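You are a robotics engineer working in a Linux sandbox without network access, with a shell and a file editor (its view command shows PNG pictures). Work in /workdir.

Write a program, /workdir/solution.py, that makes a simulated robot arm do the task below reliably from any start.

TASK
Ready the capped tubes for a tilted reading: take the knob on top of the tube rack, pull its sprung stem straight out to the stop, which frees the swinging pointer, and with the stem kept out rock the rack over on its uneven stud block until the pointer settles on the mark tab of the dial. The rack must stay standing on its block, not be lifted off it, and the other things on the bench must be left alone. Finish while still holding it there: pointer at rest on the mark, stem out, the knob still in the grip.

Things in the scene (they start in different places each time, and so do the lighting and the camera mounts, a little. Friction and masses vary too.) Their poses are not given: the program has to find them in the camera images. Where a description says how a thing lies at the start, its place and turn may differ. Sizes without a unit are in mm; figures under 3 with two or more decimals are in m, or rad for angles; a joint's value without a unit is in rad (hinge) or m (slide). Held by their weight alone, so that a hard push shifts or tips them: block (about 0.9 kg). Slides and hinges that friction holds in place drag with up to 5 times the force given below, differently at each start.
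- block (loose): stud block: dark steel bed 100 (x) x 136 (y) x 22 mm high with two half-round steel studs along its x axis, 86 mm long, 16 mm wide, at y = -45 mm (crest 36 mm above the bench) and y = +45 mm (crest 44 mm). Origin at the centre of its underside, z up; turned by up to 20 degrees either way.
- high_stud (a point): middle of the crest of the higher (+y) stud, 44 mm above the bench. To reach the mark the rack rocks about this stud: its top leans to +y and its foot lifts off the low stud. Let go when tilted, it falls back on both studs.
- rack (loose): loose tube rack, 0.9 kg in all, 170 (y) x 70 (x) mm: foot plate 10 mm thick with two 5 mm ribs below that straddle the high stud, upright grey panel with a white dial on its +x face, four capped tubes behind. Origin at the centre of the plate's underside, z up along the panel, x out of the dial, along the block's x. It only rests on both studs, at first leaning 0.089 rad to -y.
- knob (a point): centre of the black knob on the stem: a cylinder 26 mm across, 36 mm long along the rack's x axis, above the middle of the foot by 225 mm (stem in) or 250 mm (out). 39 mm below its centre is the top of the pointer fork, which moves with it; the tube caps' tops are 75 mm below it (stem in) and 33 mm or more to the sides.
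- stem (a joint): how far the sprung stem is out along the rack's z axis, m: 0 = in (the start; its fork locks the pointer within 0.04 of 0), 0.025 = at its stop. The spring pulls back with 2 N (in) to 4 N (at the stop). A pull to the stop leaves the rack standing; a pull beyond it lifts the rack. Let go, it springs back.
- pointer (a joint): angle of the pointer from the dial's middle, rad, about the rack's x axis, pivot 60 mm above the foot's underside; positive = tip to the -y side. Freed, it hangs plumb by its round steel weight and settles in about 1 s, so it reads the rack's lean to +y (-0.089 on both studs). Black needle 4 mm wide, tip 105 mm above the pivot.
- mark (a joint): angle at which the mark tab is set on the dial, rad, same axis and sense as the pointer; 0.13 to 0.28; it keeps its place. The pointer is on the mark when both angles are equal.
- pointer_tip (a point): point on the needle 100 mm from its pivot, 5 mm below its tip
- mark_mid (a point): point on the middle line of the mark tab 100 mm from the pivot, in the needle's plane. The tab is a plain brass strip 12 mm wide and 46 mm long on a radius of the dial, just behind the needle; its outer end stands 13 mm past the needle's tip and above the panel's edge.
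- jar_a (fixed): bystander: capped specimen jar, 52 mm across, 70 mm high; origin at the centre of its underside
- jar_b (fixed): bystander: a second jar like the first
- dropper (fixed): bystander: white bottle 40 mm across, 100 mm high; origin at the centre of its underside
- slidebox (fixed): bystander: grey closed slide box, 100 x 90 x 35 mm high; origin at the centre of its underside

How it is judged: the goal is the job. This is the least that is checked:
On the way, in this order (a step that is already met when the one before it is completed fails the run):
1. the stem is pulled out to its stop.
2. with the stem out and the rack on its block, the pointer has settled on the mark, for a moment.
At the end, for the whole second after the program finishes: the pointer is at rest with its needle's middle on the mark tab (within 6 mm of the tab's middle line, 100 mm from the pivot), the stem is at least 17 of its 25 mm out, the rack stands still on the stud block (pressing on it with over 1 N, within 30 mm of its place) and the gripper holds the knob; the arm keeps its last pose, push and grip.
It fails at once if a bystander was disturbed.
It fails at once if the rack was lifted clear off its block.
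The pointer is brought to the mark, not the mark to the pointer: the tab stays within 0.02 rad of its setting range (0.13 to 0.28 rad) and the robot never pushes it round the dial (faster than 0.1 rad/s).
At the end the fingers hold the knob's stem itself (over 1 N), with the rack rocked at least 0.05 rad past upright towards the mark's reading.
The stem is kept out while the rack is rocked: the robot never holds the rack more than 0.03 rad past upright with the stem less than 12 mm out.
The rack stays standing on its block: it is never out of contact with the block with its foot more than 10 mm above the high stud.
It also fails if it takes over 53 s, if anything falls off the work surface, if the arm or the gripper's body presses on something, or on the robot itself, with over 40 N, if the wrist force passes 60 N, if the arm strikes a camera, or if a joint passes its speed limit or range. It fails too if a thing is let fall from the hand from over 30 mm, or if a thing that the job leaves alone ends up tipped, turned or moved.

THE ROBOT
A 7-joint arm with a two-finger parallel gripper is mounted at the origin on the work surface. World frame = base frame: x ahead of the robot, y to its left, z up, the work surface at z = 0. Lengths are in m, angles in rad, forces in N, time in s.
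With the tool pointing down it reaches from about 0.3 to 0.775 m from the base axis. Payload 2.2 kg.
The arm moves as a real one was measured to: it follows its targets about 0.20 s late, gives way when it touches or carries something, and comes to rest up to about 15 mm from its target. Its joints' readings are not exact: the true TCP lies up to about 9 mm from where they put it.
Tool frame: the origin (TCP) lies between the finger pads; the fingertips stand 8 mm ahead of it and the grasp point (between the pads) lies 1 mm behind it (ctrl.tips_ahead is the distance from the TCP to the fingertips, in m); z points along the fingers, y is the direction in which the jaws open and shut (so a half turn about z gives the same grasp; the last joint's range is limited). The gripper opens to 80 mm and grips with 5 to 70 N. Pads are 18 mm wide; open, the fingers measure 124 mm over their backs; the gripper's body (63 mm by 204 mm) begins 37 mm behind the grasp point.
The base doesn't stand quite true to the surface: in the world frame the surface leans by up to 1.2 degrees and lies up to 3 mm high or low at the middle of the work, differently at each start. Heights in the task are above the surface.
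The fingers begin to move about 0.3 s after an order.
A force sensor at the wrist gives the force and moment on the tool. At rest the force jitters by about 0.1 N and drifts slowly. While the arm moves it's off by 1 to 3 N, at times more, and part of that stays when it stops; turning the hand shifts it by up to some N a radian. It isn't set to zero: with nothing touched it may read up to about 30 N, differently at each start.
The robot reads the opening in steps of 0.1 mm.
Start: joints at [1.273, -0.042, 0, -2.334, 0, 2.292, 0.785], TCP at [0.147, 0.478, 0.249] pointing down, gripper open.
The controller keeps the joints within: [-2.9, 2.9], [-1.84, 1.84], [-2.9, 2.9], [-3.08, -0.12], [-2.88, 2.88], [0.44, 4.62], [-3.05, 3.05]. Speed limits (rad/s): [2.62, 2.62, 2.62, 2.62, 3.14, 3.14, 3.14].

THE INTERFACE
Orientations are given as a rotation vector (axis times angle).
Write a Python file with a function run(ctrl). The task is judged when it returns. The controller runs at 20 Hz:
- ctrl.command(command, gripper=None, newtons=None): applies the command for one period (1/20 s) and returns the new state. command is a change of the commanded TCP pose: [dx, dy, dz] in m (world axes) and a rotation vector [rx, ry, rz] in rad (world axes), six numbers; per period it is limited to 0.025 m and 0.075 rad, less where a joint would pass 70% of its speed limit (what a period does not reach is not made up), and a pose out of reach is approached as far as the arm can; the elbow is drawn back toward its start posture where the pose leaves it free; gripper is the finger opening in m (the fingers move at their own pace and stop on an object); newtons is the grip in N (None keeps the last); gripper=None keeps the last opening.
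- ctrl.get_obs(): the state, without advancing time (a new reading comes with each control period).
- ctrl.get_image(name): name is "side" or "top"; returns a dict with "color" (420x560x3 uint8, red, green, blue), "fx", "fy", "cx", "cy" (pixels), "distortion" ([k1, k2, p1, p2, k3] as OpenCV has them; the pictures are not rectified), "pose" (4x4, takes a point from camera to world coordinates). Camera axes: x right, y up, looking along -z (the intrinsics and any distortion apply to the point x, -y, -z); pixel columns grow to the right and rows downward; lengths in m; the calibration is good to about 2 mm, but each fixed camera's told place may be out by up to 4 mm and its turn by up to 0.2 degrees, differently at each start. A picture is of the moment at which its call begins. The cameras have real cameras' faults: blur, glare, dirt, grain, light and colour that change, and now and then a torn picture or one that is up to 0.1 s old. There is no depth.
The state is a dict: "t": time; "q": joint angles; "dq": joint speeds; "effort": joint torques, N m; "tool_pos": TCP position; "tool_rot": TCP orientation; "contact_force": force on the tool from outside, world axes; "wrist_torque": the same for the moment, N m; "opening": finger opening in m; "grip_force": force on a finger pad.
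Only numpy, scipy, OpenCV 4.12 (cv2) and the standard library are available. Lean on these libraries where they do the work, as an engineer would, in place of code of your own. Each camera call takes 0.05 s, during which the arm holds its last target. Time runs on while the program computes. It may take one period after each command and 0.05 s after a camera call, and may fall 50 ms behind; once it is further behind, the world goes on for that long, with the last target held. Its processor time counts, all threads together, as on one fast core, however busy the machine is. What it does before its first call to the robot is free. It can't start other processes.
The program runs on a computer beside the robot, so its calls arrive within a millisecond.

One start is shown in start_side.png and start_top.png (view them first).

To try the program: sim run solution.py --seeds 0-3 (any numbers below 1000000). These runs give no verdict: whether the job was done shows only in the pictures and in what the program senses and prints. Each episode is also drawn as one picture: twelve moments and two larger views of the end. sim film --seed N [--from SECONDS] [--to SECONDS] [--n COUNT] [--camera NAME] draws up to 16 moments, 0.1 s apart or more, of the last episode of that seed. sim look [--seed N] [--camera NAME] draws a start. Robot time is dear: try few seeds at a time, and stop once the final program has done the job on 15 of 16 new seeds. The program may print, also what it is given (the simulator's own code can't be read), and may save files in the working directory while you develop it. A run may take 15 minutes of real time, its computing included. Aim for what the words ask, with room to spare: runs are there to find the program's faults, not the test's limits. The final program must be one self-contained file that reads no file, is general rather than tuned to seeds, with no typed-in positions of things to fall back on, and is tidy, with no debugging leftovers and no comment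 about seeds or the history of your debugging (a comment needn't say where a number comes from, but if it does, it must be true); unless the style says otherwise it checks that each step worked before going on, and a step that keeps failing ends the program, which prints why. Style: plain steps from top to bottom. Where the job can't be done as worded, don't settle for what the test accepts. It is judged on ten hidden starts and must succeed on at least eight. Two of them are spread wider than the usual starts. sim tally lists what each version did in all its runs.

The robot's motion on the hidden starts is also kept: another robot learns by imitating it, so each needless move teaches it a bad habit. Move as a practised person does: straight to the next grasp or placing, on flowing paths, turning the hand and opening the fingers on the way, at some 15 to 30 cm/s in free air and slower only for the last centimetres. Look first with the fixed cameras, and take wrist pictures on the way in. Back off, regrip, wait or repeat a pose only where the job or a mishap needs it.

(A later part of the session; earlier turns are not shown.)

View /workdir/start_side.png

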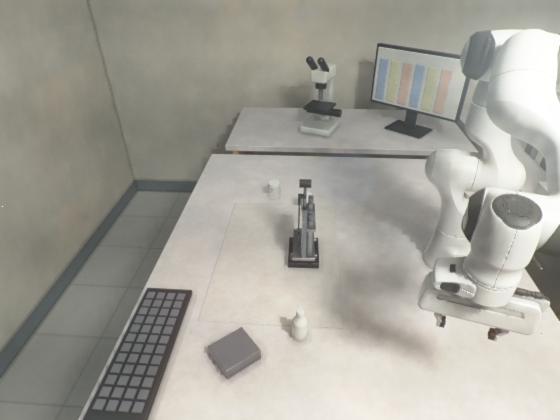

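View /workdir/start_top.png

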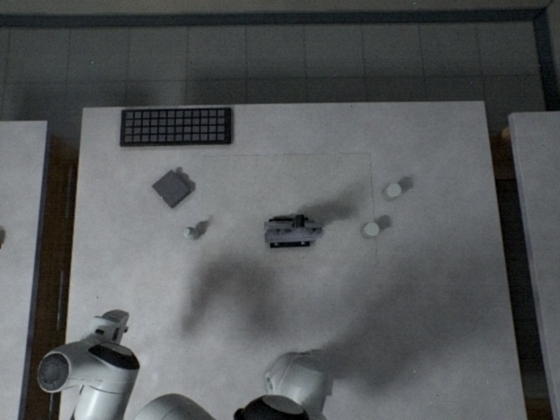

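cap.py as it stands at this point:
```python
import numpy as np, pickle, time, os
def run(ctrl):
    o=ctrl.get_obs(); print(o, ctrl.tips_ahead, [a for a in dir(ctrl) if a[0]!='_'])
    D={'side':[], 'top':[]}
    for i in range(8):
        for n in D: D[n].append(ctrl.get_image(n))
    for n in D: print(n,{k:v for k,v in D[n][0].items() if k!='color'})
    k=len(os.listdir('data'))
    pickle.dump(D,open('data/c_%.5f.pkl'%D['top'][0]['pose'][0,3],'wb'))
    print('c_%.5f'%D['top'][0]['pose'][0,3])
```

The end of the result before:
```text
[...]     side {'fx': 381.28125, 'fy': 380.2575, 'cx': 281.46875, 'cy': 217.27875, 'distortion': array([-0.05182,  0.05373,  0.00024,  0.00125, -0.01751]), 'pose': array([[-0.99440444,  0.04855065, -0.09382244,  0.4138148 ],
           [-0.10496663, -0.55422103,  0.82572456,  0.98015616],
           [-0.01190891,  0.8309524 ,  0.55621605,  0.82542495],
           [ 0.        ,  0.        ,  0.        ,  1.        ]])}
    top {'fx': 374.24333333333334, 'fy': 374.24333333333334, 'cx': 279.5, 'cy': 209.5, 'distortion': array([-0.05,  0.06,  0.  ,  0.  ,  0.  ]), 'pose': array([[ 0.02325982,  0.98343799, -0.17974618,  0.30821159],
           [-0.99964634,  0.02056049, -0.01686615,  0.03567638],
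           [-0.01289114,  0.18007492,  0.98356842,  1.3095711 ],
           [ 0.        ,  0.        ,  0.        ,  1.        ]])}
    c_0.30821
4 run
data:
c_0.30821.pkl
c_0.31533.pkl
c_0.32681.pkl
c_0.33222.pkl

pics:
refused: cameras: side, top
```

```bash
cd /workdir; cat > v.py <<'E'
import numpy as np, pickle, cv2, glob, sys
def proj(c,P):
    P=np.atleast_2d(P); T=c['pose']; q=(P-T[:3,3])@T[:3,:3]*[1,-1,-1]
    K=np.array([[c['fx'],0,c['cx']],[0,c['fy'],c['cy']],[0,0,1]])
    return cv2.projectPoints(q,np.zeros(3),np.zeros(3),K,c['distortion'])[0][:,0]
if __name__=='__main__':
  rows=[]
  for f in sorted(glob.glob('data/c_*')):
    D=pickle.load(open(f,'rb')); r=[]
    for n in D:
        im=np.mean([d['color'] for d in D[n]],0)
        u,v=proj(D[n][0],[.5,0,.12])[0].astype(int)
        cr=im[v-65:v+65,u-65:u+65]; cr=cr/np.percentile(cr,99)*240
        r.append(cv2.resize(cr.clip(0,255).astype('u1'),None,fx=6,fy=6,interpolation=cv2.INTER_CUBIC))
    rows.append(np.hstack(r))
  cv2.imwrite('a.png',np.vstack(rows[:2])[...,::-1]);cv2.imwrite('b.png',np.vstack(rows[2:4])[...,::-1])
E
python3 v.py
```

View /workdir/a.png

View /workdir/b.png

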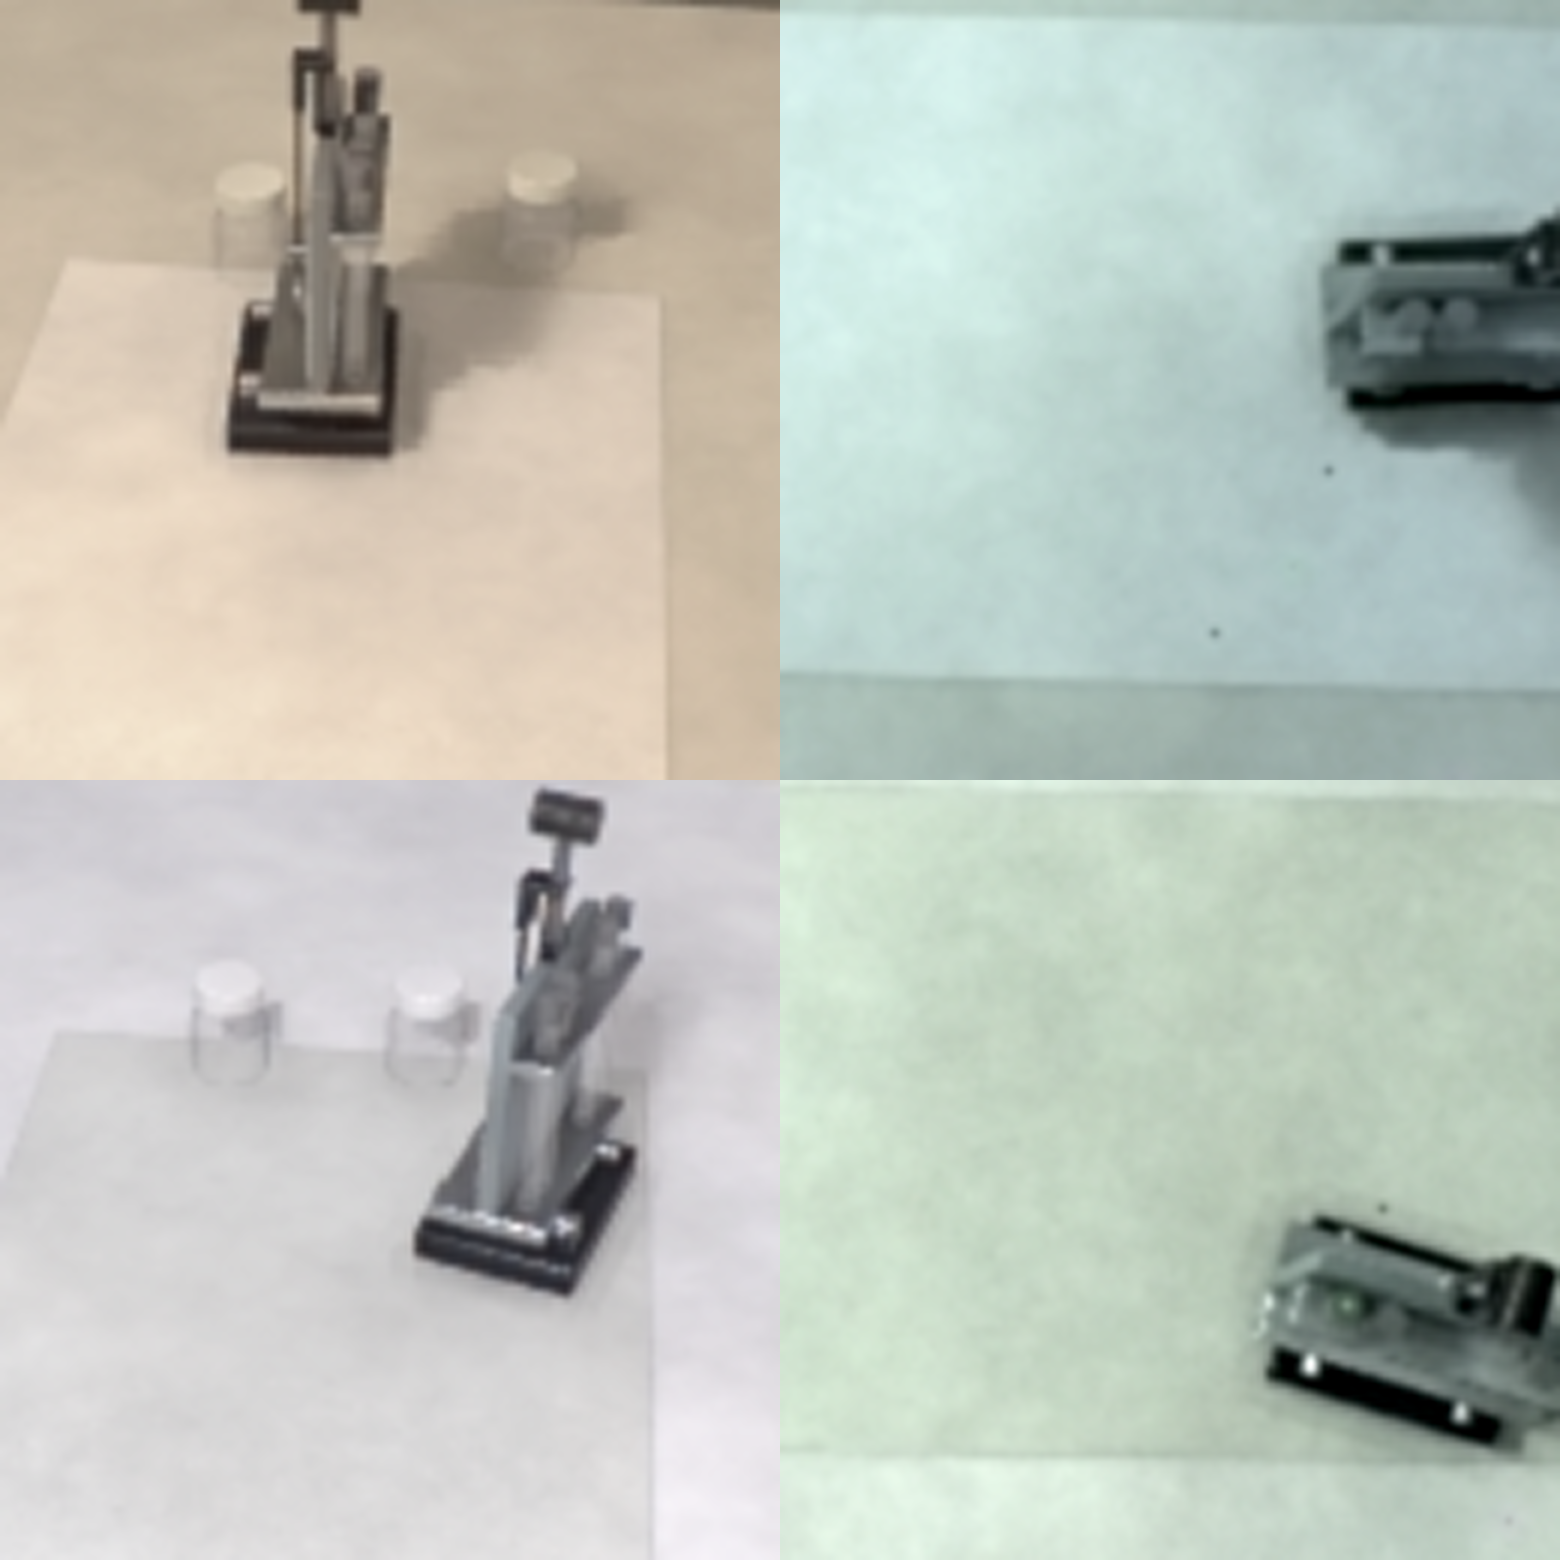

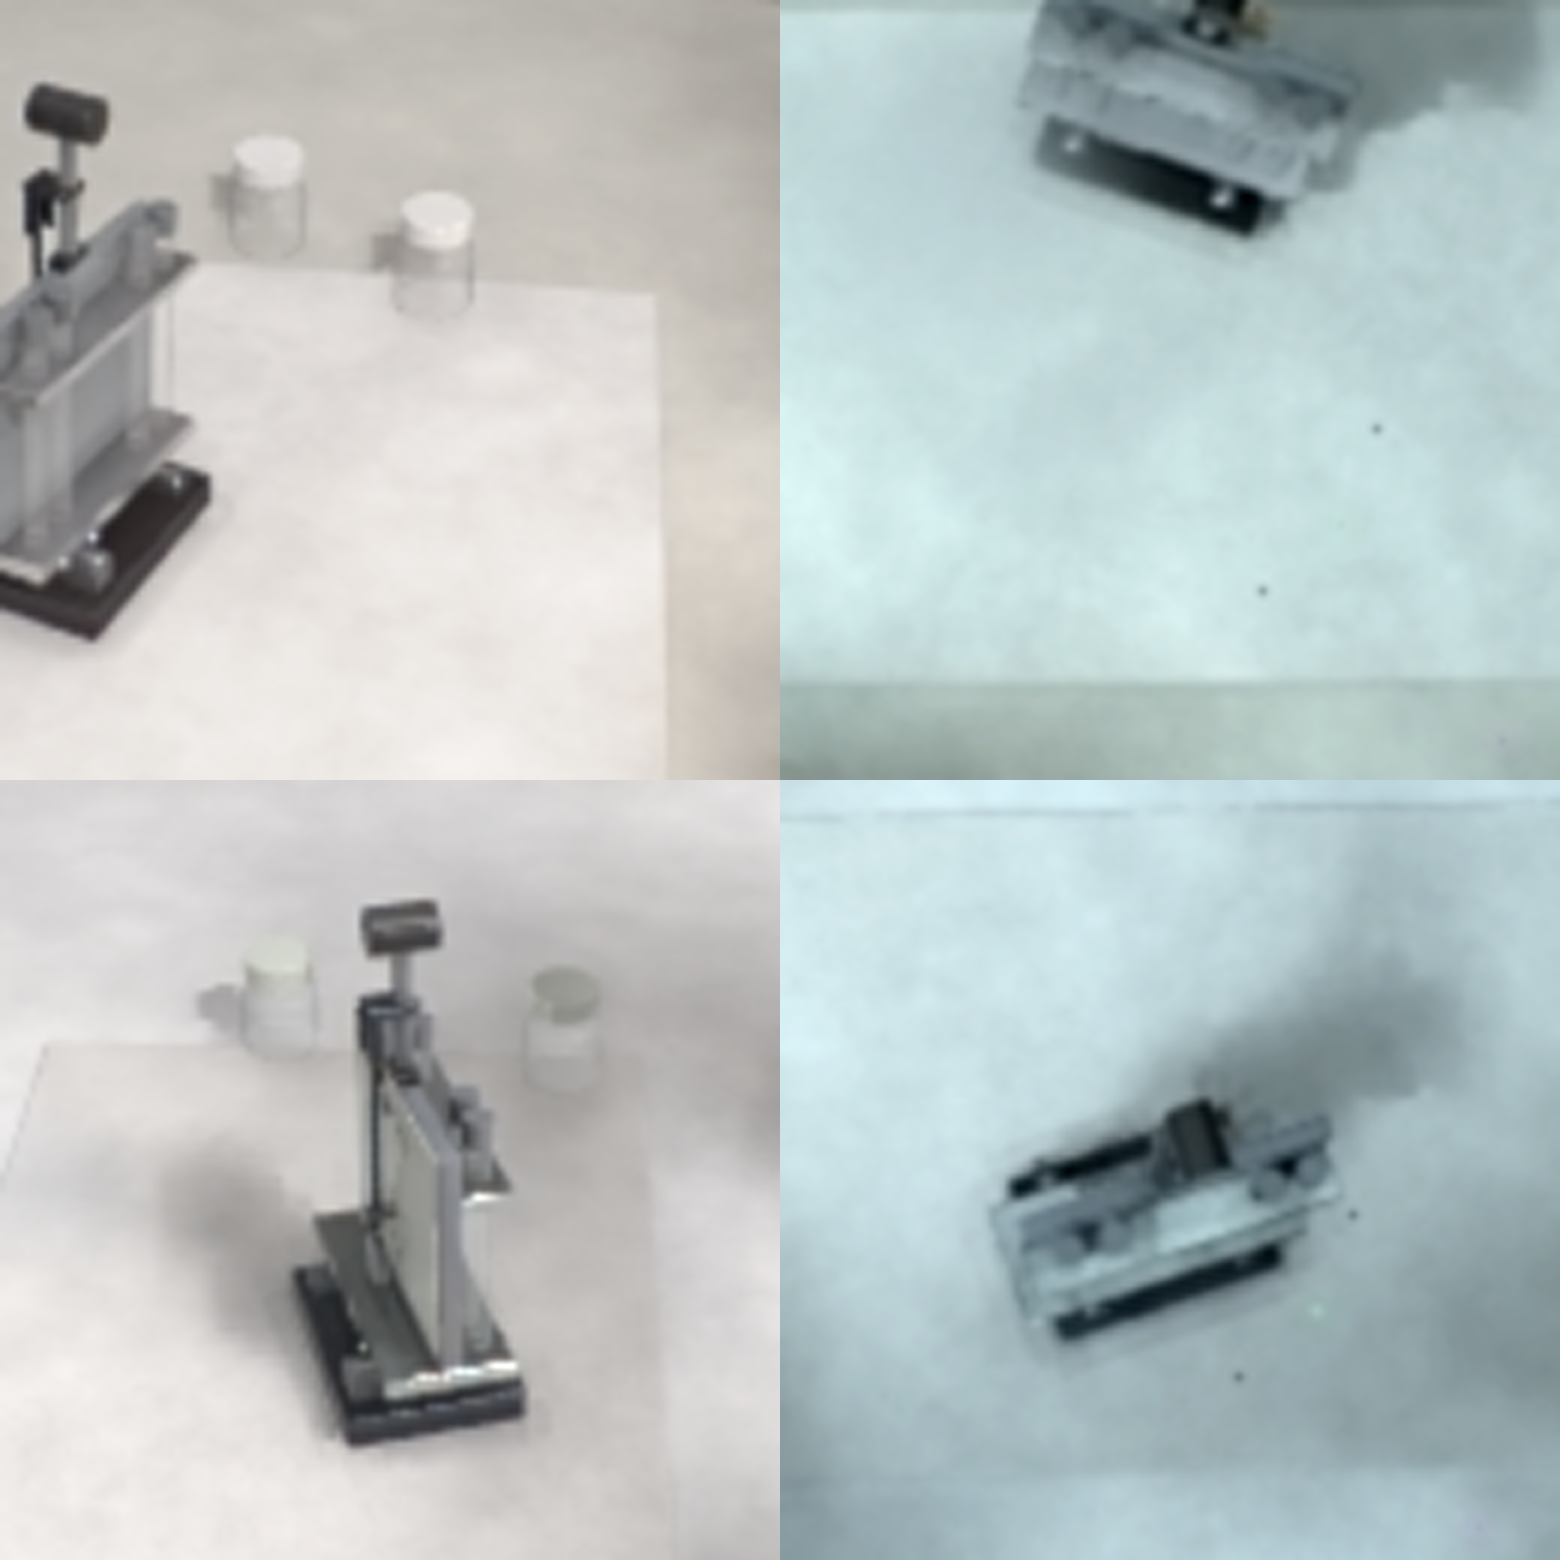

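```bash
cd /workdir; sim look --seed 1; sim film --seed 1 --n 2; ls -la pics; sim tally
```

```text
picture: /workdir/pics/look_2.png
picture: /workdir/pics/part_0_1.png
total 616
drwxr-xr-x 2 agent agent   4096 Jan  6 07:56 .
drwxr-xr-x 4 agent agent   4096 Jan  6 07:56 ..
-rw-r--r-- 1 agent agent 248397 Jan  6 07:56 look_2.png
-rw-r--r-- 1 agent agent 369243 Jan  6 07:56 part_0_1.png
version 1, cap.py: 4 runs, on seeds 0-3; peak wrist force 0 N, highest fall 0 mm
The program as it stands hasn't run.
```

View /workdir/pics/look_2.png

View /workdir/pics/part_0_1.png

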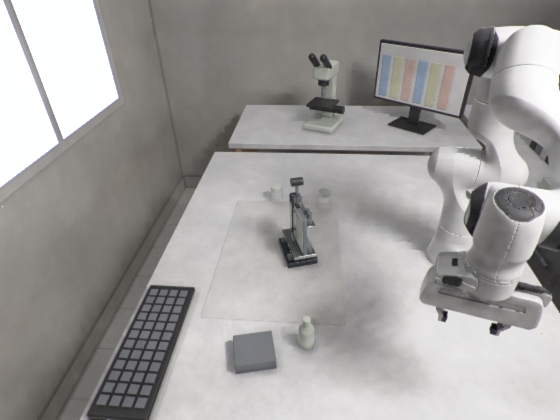

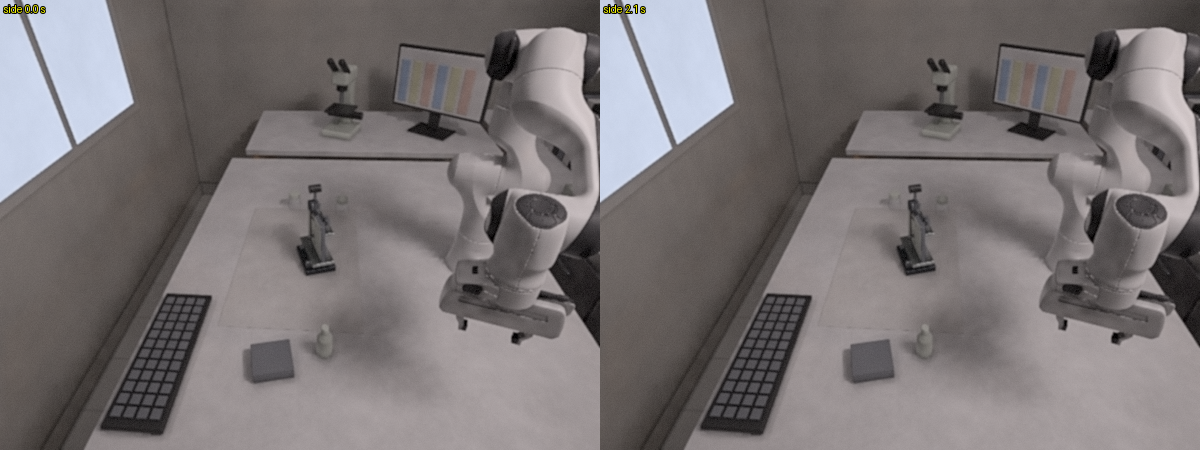

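```bash
cd /workdir; cat > cap.py <<'E'
import numpy as np, pickle, os
def run(ctrl):
    D={'side':[], 'top':[]}
    for i in range(8):
        for n in D: D[n].append(ctrl.get_image(n))
    pickle.dump(D,open('data/c_%.5f.pkl'%D['top'][0]['pose'][0,3],'wb'))
    print('c_%.5f'%D['top'][0]['pose'][0,3])
E
sim run cap.py --seeds 4-19 > log; cd data; mv c_0.32681.pkl s00.pkl; mv c_0.33222.pkl s01.pkl; mv c_0.31533.pkl s02.pkl; mv c_0.30821.pkl s03.pkl
awk '/^seed/{s=$2+0} /c_0/{printf "mv %s.pkl s%02d.pkl\n",$1,s}' ../log | sh; ls; cd ..
cat > v2.py <<'E'
from v import *
def rough(D):
    # darkest blob in top
    c=D['top'][0]; im=np.mean([d['color'] for d in D['top']],0).mean(2)
    best=None
    g=cv2.GaussianBlur(im,(0,0),8)
    X,Y=np.meshgrid(np.arange(.35,.7,.005),np.arange(-.22,.22,.005)); P=np.c_[X.ravel(),Y.ravel(),0*X.ravel()+.08]
    uv=proj(c,P).round().astype(int); return P[g[uv[:,1],uv[:,0]].argmin()]
if __name__=='__main__':
  T=[]
  for f in sorted(glob.glob('data/s*')):
    D=pickle.load(open(f,'rb')); r=[]; p=rough(D); print(f,p,D['top'][0]['pose'][:3,3],D['side'][0]['pose'][:3,3])
    for n in D:
        im=np.mean([d['color'] for d in D[n]],0)
        u,v=proj(D[n][0],[p[0],p[1]-.02,.22])[0].astype(int)
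        wb=np.median(im[v-40:v+40,u-40:u+40].reshape(-1,3),0)
        cr=im[v-24:v+24,u-24:u+24]/wb*220
        g=cr.mean(2,keepdims=True); cr=g+(cr-g)*3
        r.append(cv2.resize(cr.clip(0,255).astype('u1'),None,fx=8,fy=8,interpolation=cv2.INTER_CUBIC))
    t=np.hstack(r); cv2.putText(t,f[5:8],(5,20),0,.7,(255,0,0),2); T.append(t)
  for k,nm in enumerate('abc'):
    t=T[k*8:k*8+8]; cv2.imwrite(nm+'.png',np.vstack([np.hstack(t[i:i+2]) for i in range(0,len(t),2)])[...,::-1])
E
python3 v2.py
```

View /workdir/a.png

View /workdir/b.png

```text
s00.pkl
s01.pkl
s02.pkl
s03.pkl
s04.pkl
s05.pkl
s06.pkl
s07.pkl
s08.pkl
s09.pkl
s10.pkl
s11.pkl
s12.pkl
s13.pkl
s14.pkl
s15.pkl
s16.pkl
s17.pkl
s18.pkl
s19.pkl
data/s00.pkl [ 0.695 -0.05   0.08 ] [0.32681429 0.01804936 1.29166557] [0.45088968 0.95369917 0.83771696]
data/s01.pkl [ 0.52  -0.015  0.08 ] [0.33221866 0.04336843 1.31576185] [0.46367098 0.97876444 0.84014853]
data/s02.pkl [ 0.42 -0.16  0.08] [0.3153287  0.04109177 1.31581301] [0.44320978 0.96764505 0.87394224]
data/s03.pkl [ 0.53  -0.175  0.08 ] [0.30821159 0.03567638 1.3095711 ] [0.4138148  0.98015616 0.82542495]
data/s04.pkl [0.645 0.02  0.08 ] [0.32806772 0.03453882 1.31984582] [0.47519708 0.95328157 0.85482244]
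data/s05.pkl [0.69  0.135 0.08 ] [0.32165976 0.03144803 1.30167676] [0.43350133 0.96087326 0.85804642]
data/s06.pkl [4.95000000e-01 1.94289029e-16 8.00000000e-02] [0.36755024 0.02283095 1.30817033] [0.46359227 0.96021448 0.84341727]
data/s07.pkl [0.605 0.095 0.08 ] [0.29791925 0.01311079 1.29362346] [0.42540957 0.94438634 0.85852884]
data/s08.pkl [0.545 0.13  0.08 ] [0.34987083 0.05416443 1.30811398] [0.47066362 0.96786272 0.86151353]
data/s09.pkl [0.58  0.055 0.08 ] [0.33709994 0.05049021 1.31740288] [0.4754452  0.98489061 0.84149208]
data/s10.pkl [ 0.665 -0.145  0.08 ] [0.36500803 0.02620982 1.3243238 ] [0.47741282 0.97499503 0.87052817]
data/s11.pkl [0.6   0.085 0.08 ] [0.30809858 0.04345074 1.31707659] [0.44995898 0.9667179  0.85578776]
data/s12.pkl [0.575 0.105 0.08 ] [0.31270503 0.06358113 1.30221746] [0.42320083 0.98740823 0.84739614]
data/s13.pkl [0.625 0.175 0.08 ] [0.36069942 0.03180451 1.31860355] [0.4484365  0.96367769 0.8603084 ]
data/s14.pkl [ 0.605 -0.095  0.08 ] [0.32967948 0.05048057 1.30626946] [0.43436597 0.96599339 0.83472048]
data/s15.pkl [0.54  0.035 0.08 ] [0.31191719 0.02697027 1.31220497] [0.44245648 0.96027319 0.86587132]
data/s16.pkl [0.515 0.07  0.08 ] [0.32528095 0.03226743 1.31569569] [0.47015916 0.95943151 0.82289009]
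data/s17.pkl [ 0.515 -0.135  0.08 ] [0.34369591 0.03337897 1.30179208] [0.44340332 0.94150293 0.84155172]
data/s18.pkl [0.51  0.075 0.08 ] [0.30837552 0.02135737 1.31267896] [0.4252906  0.96959882 0.86073184]
data/s19.pkl [0.62  0.085 0.08 ] [0.32743141 0.02040715 1.31004611] [0.43993972 0.95555074 0.85449093]
```

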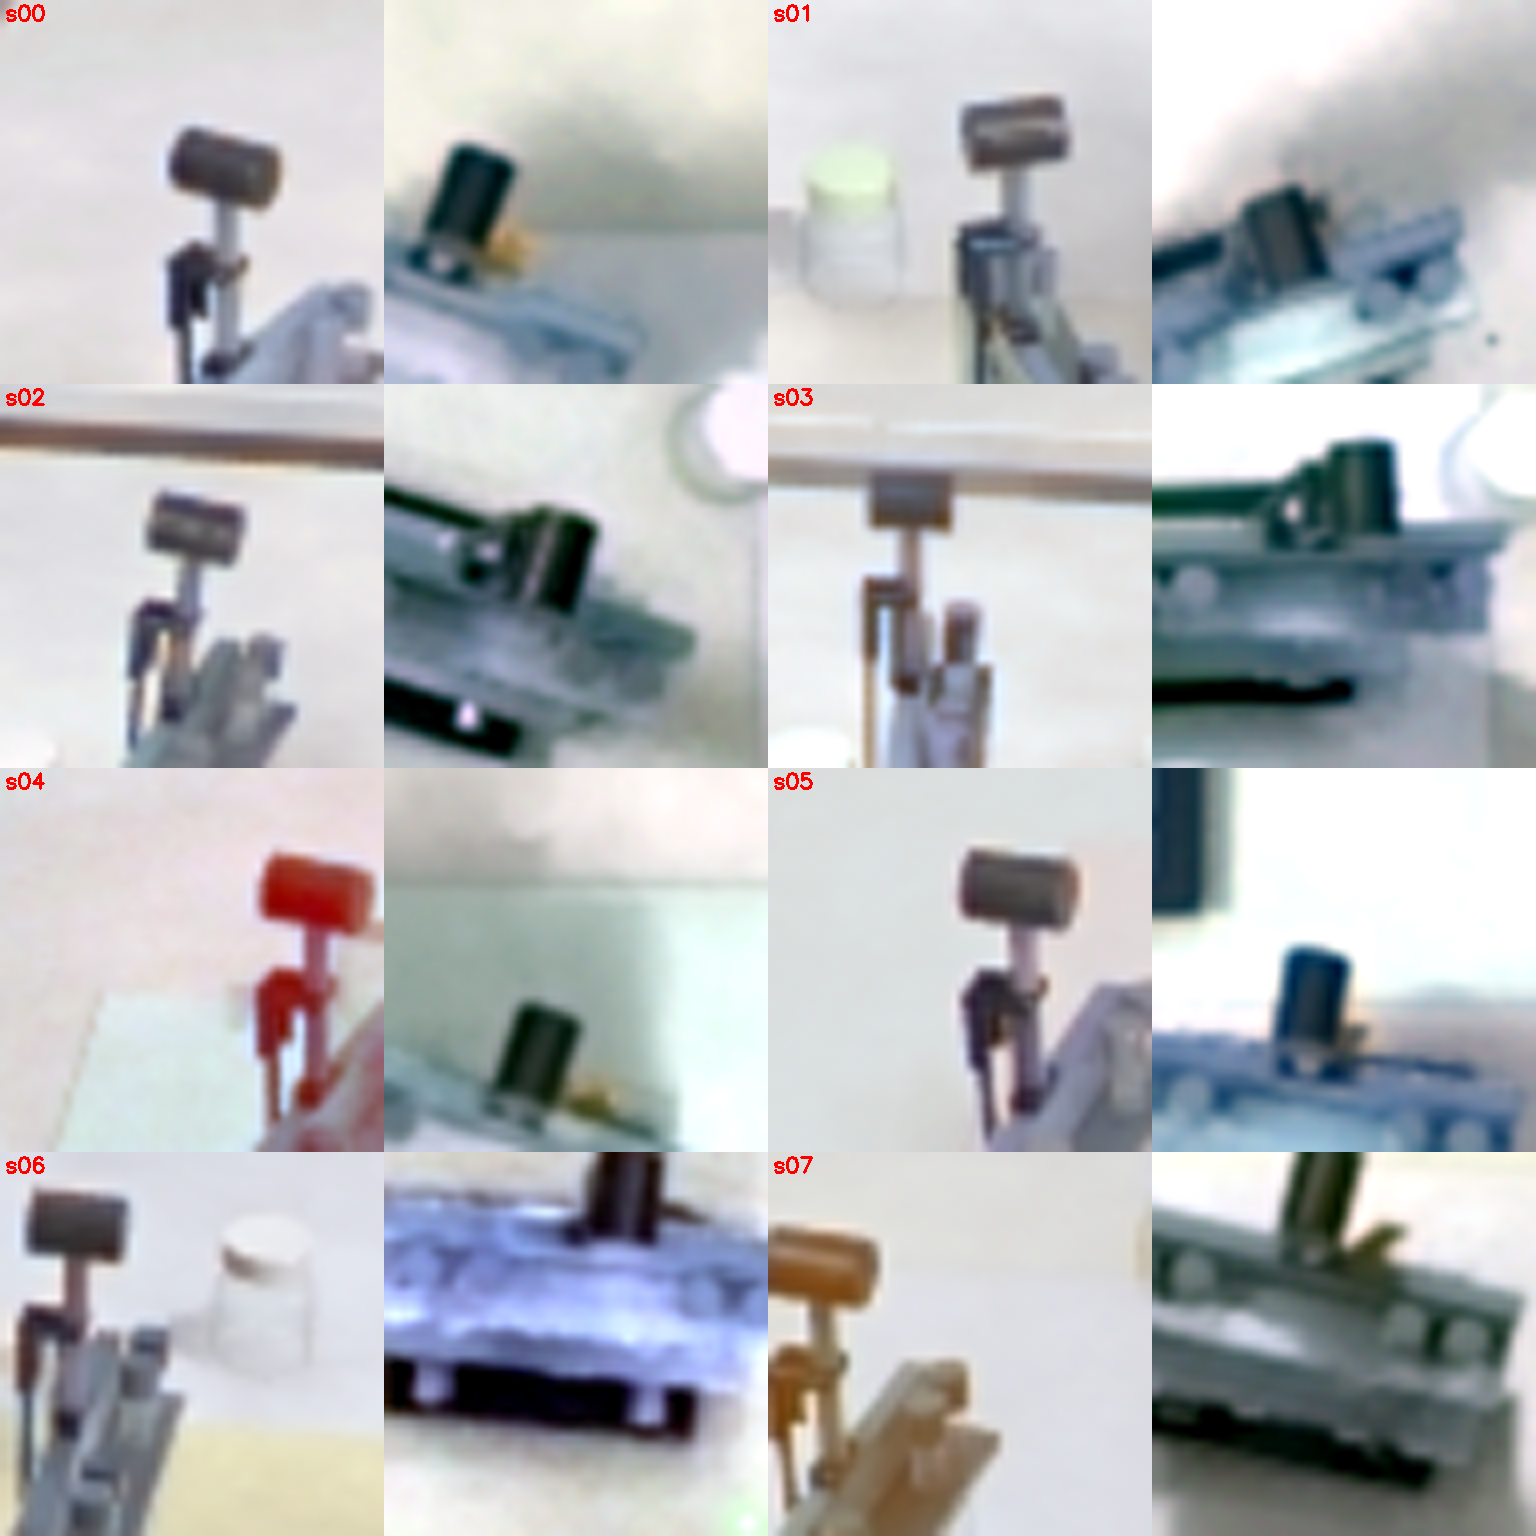

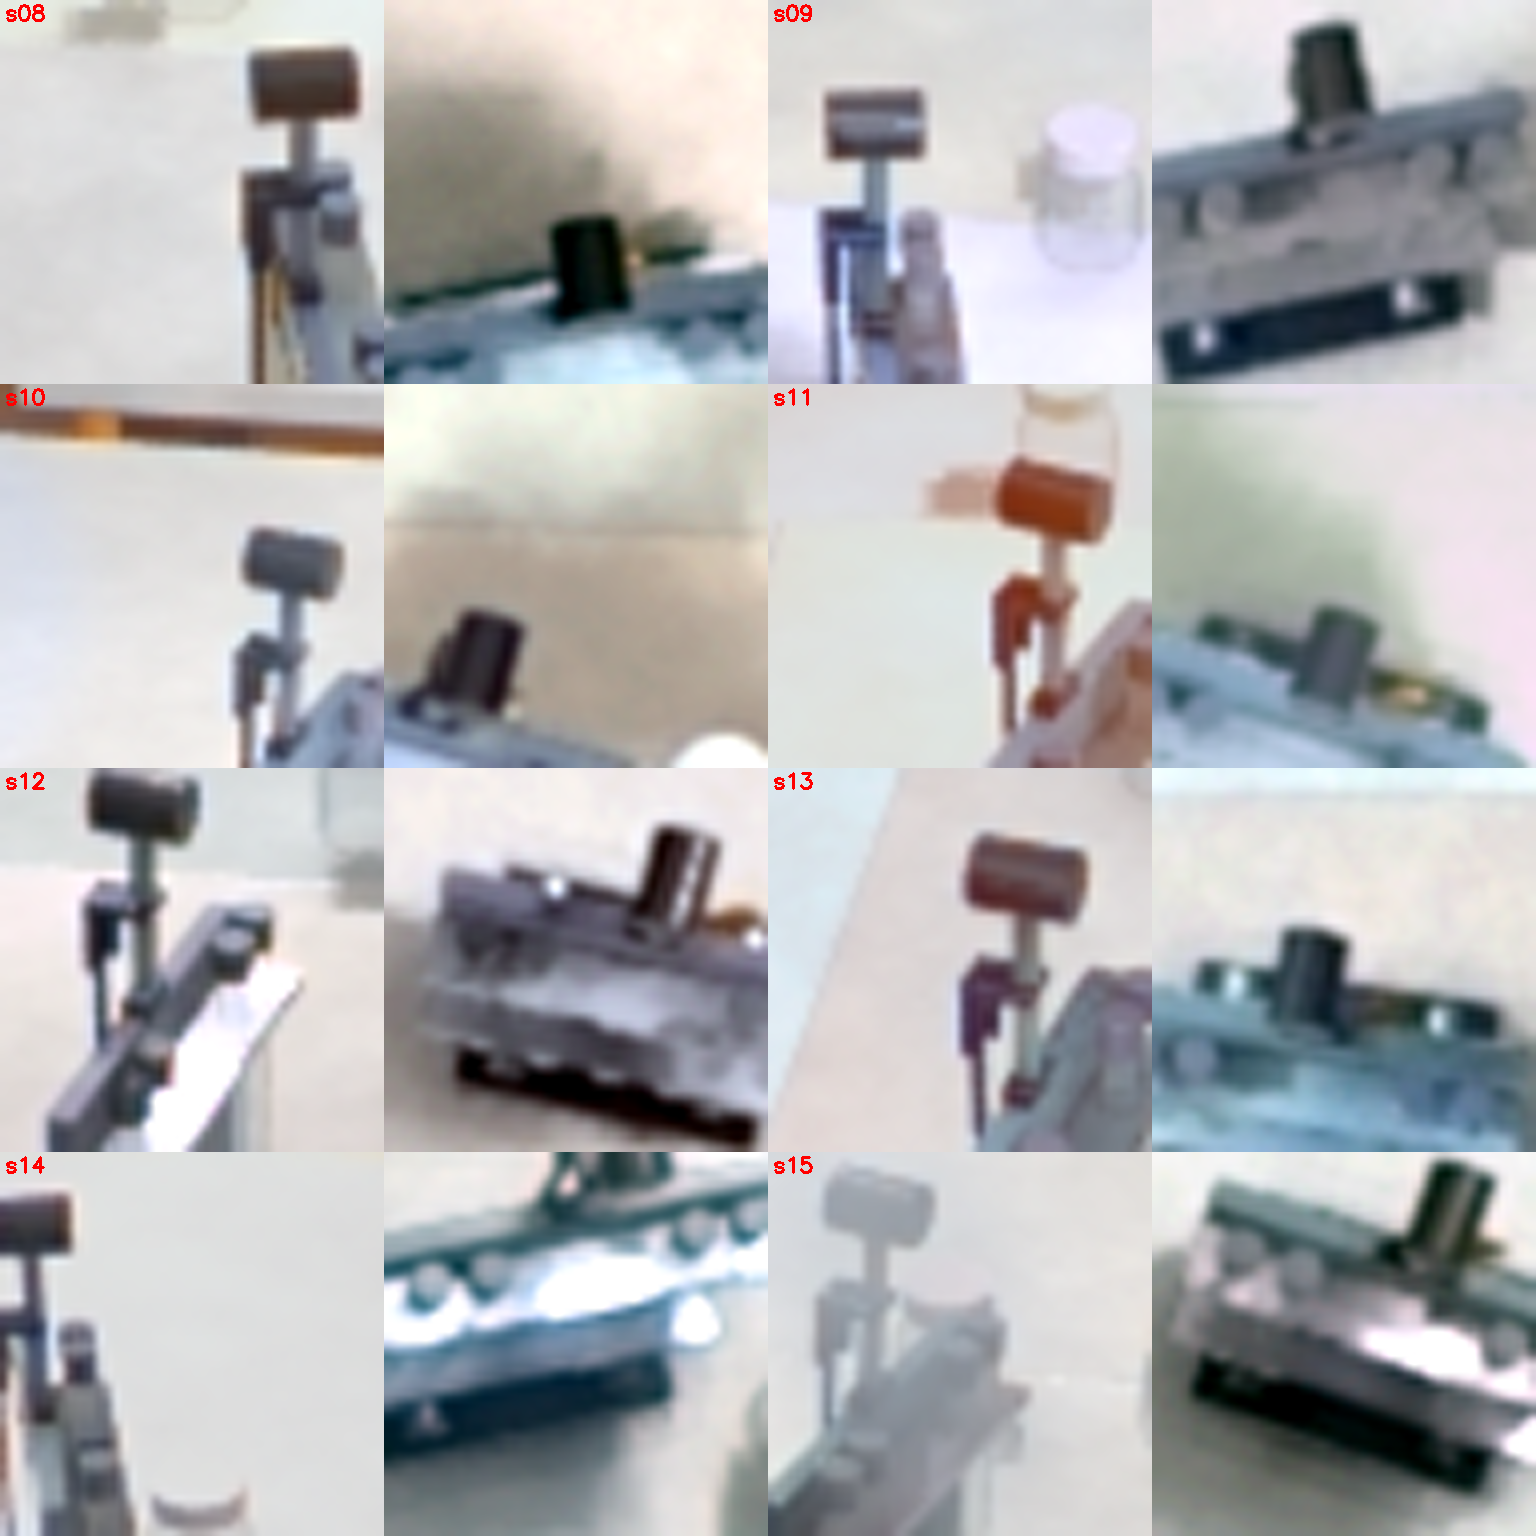

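```bash
cd /workdir; cat > v3.py <<'E'
from v2 import *
for n,nm in (('side','a'),('top','b')):
  T=[]
  for s in [0,1,5,8,9,12,13,14,16,17,18,19][:12]:
    D=pickle.load(open('data/s%02d.pkl'%s,'rb')); p=rough(D)
    if s==0:p=np.array([.68,-.04,0])
    im=np.mean([d['color'] for d in D[n]],0)
    u,v=proj(D[n][0],[p[0],p[1],.13])[0].astype(int)
    h,w=(62,38) if n=='side' else (36,46)
    wb=np.median(im[v-60:v+60,u-60:u+60].reshape(-1,3),0)
    cr=(im[v-h:v+h,u-w:u+w]/wb)**.8*220
    t=cv2.resize(cr.clip(0,255).astype('u1'),None,fx=6.5,fy=6.5,interpolation=cv2.INTER_LANCZOS4); cv2.putText(t,str(s),(5,20),0,.7,(255,0,0),2); T.append(t)
  k=4 if n=='side' else 3
  if n=='side': T=[T[i] for i in (0,1,2,3,5,8,9,10)]
  cv2.imwrite(nm+'.png',np.vstack([np.hstack(T[i:i+k]) for i in range(0,len(T),k)])[...,::-1])
E
python3 v3.py
```

View /workdir/a.png

View /workdir/b.png

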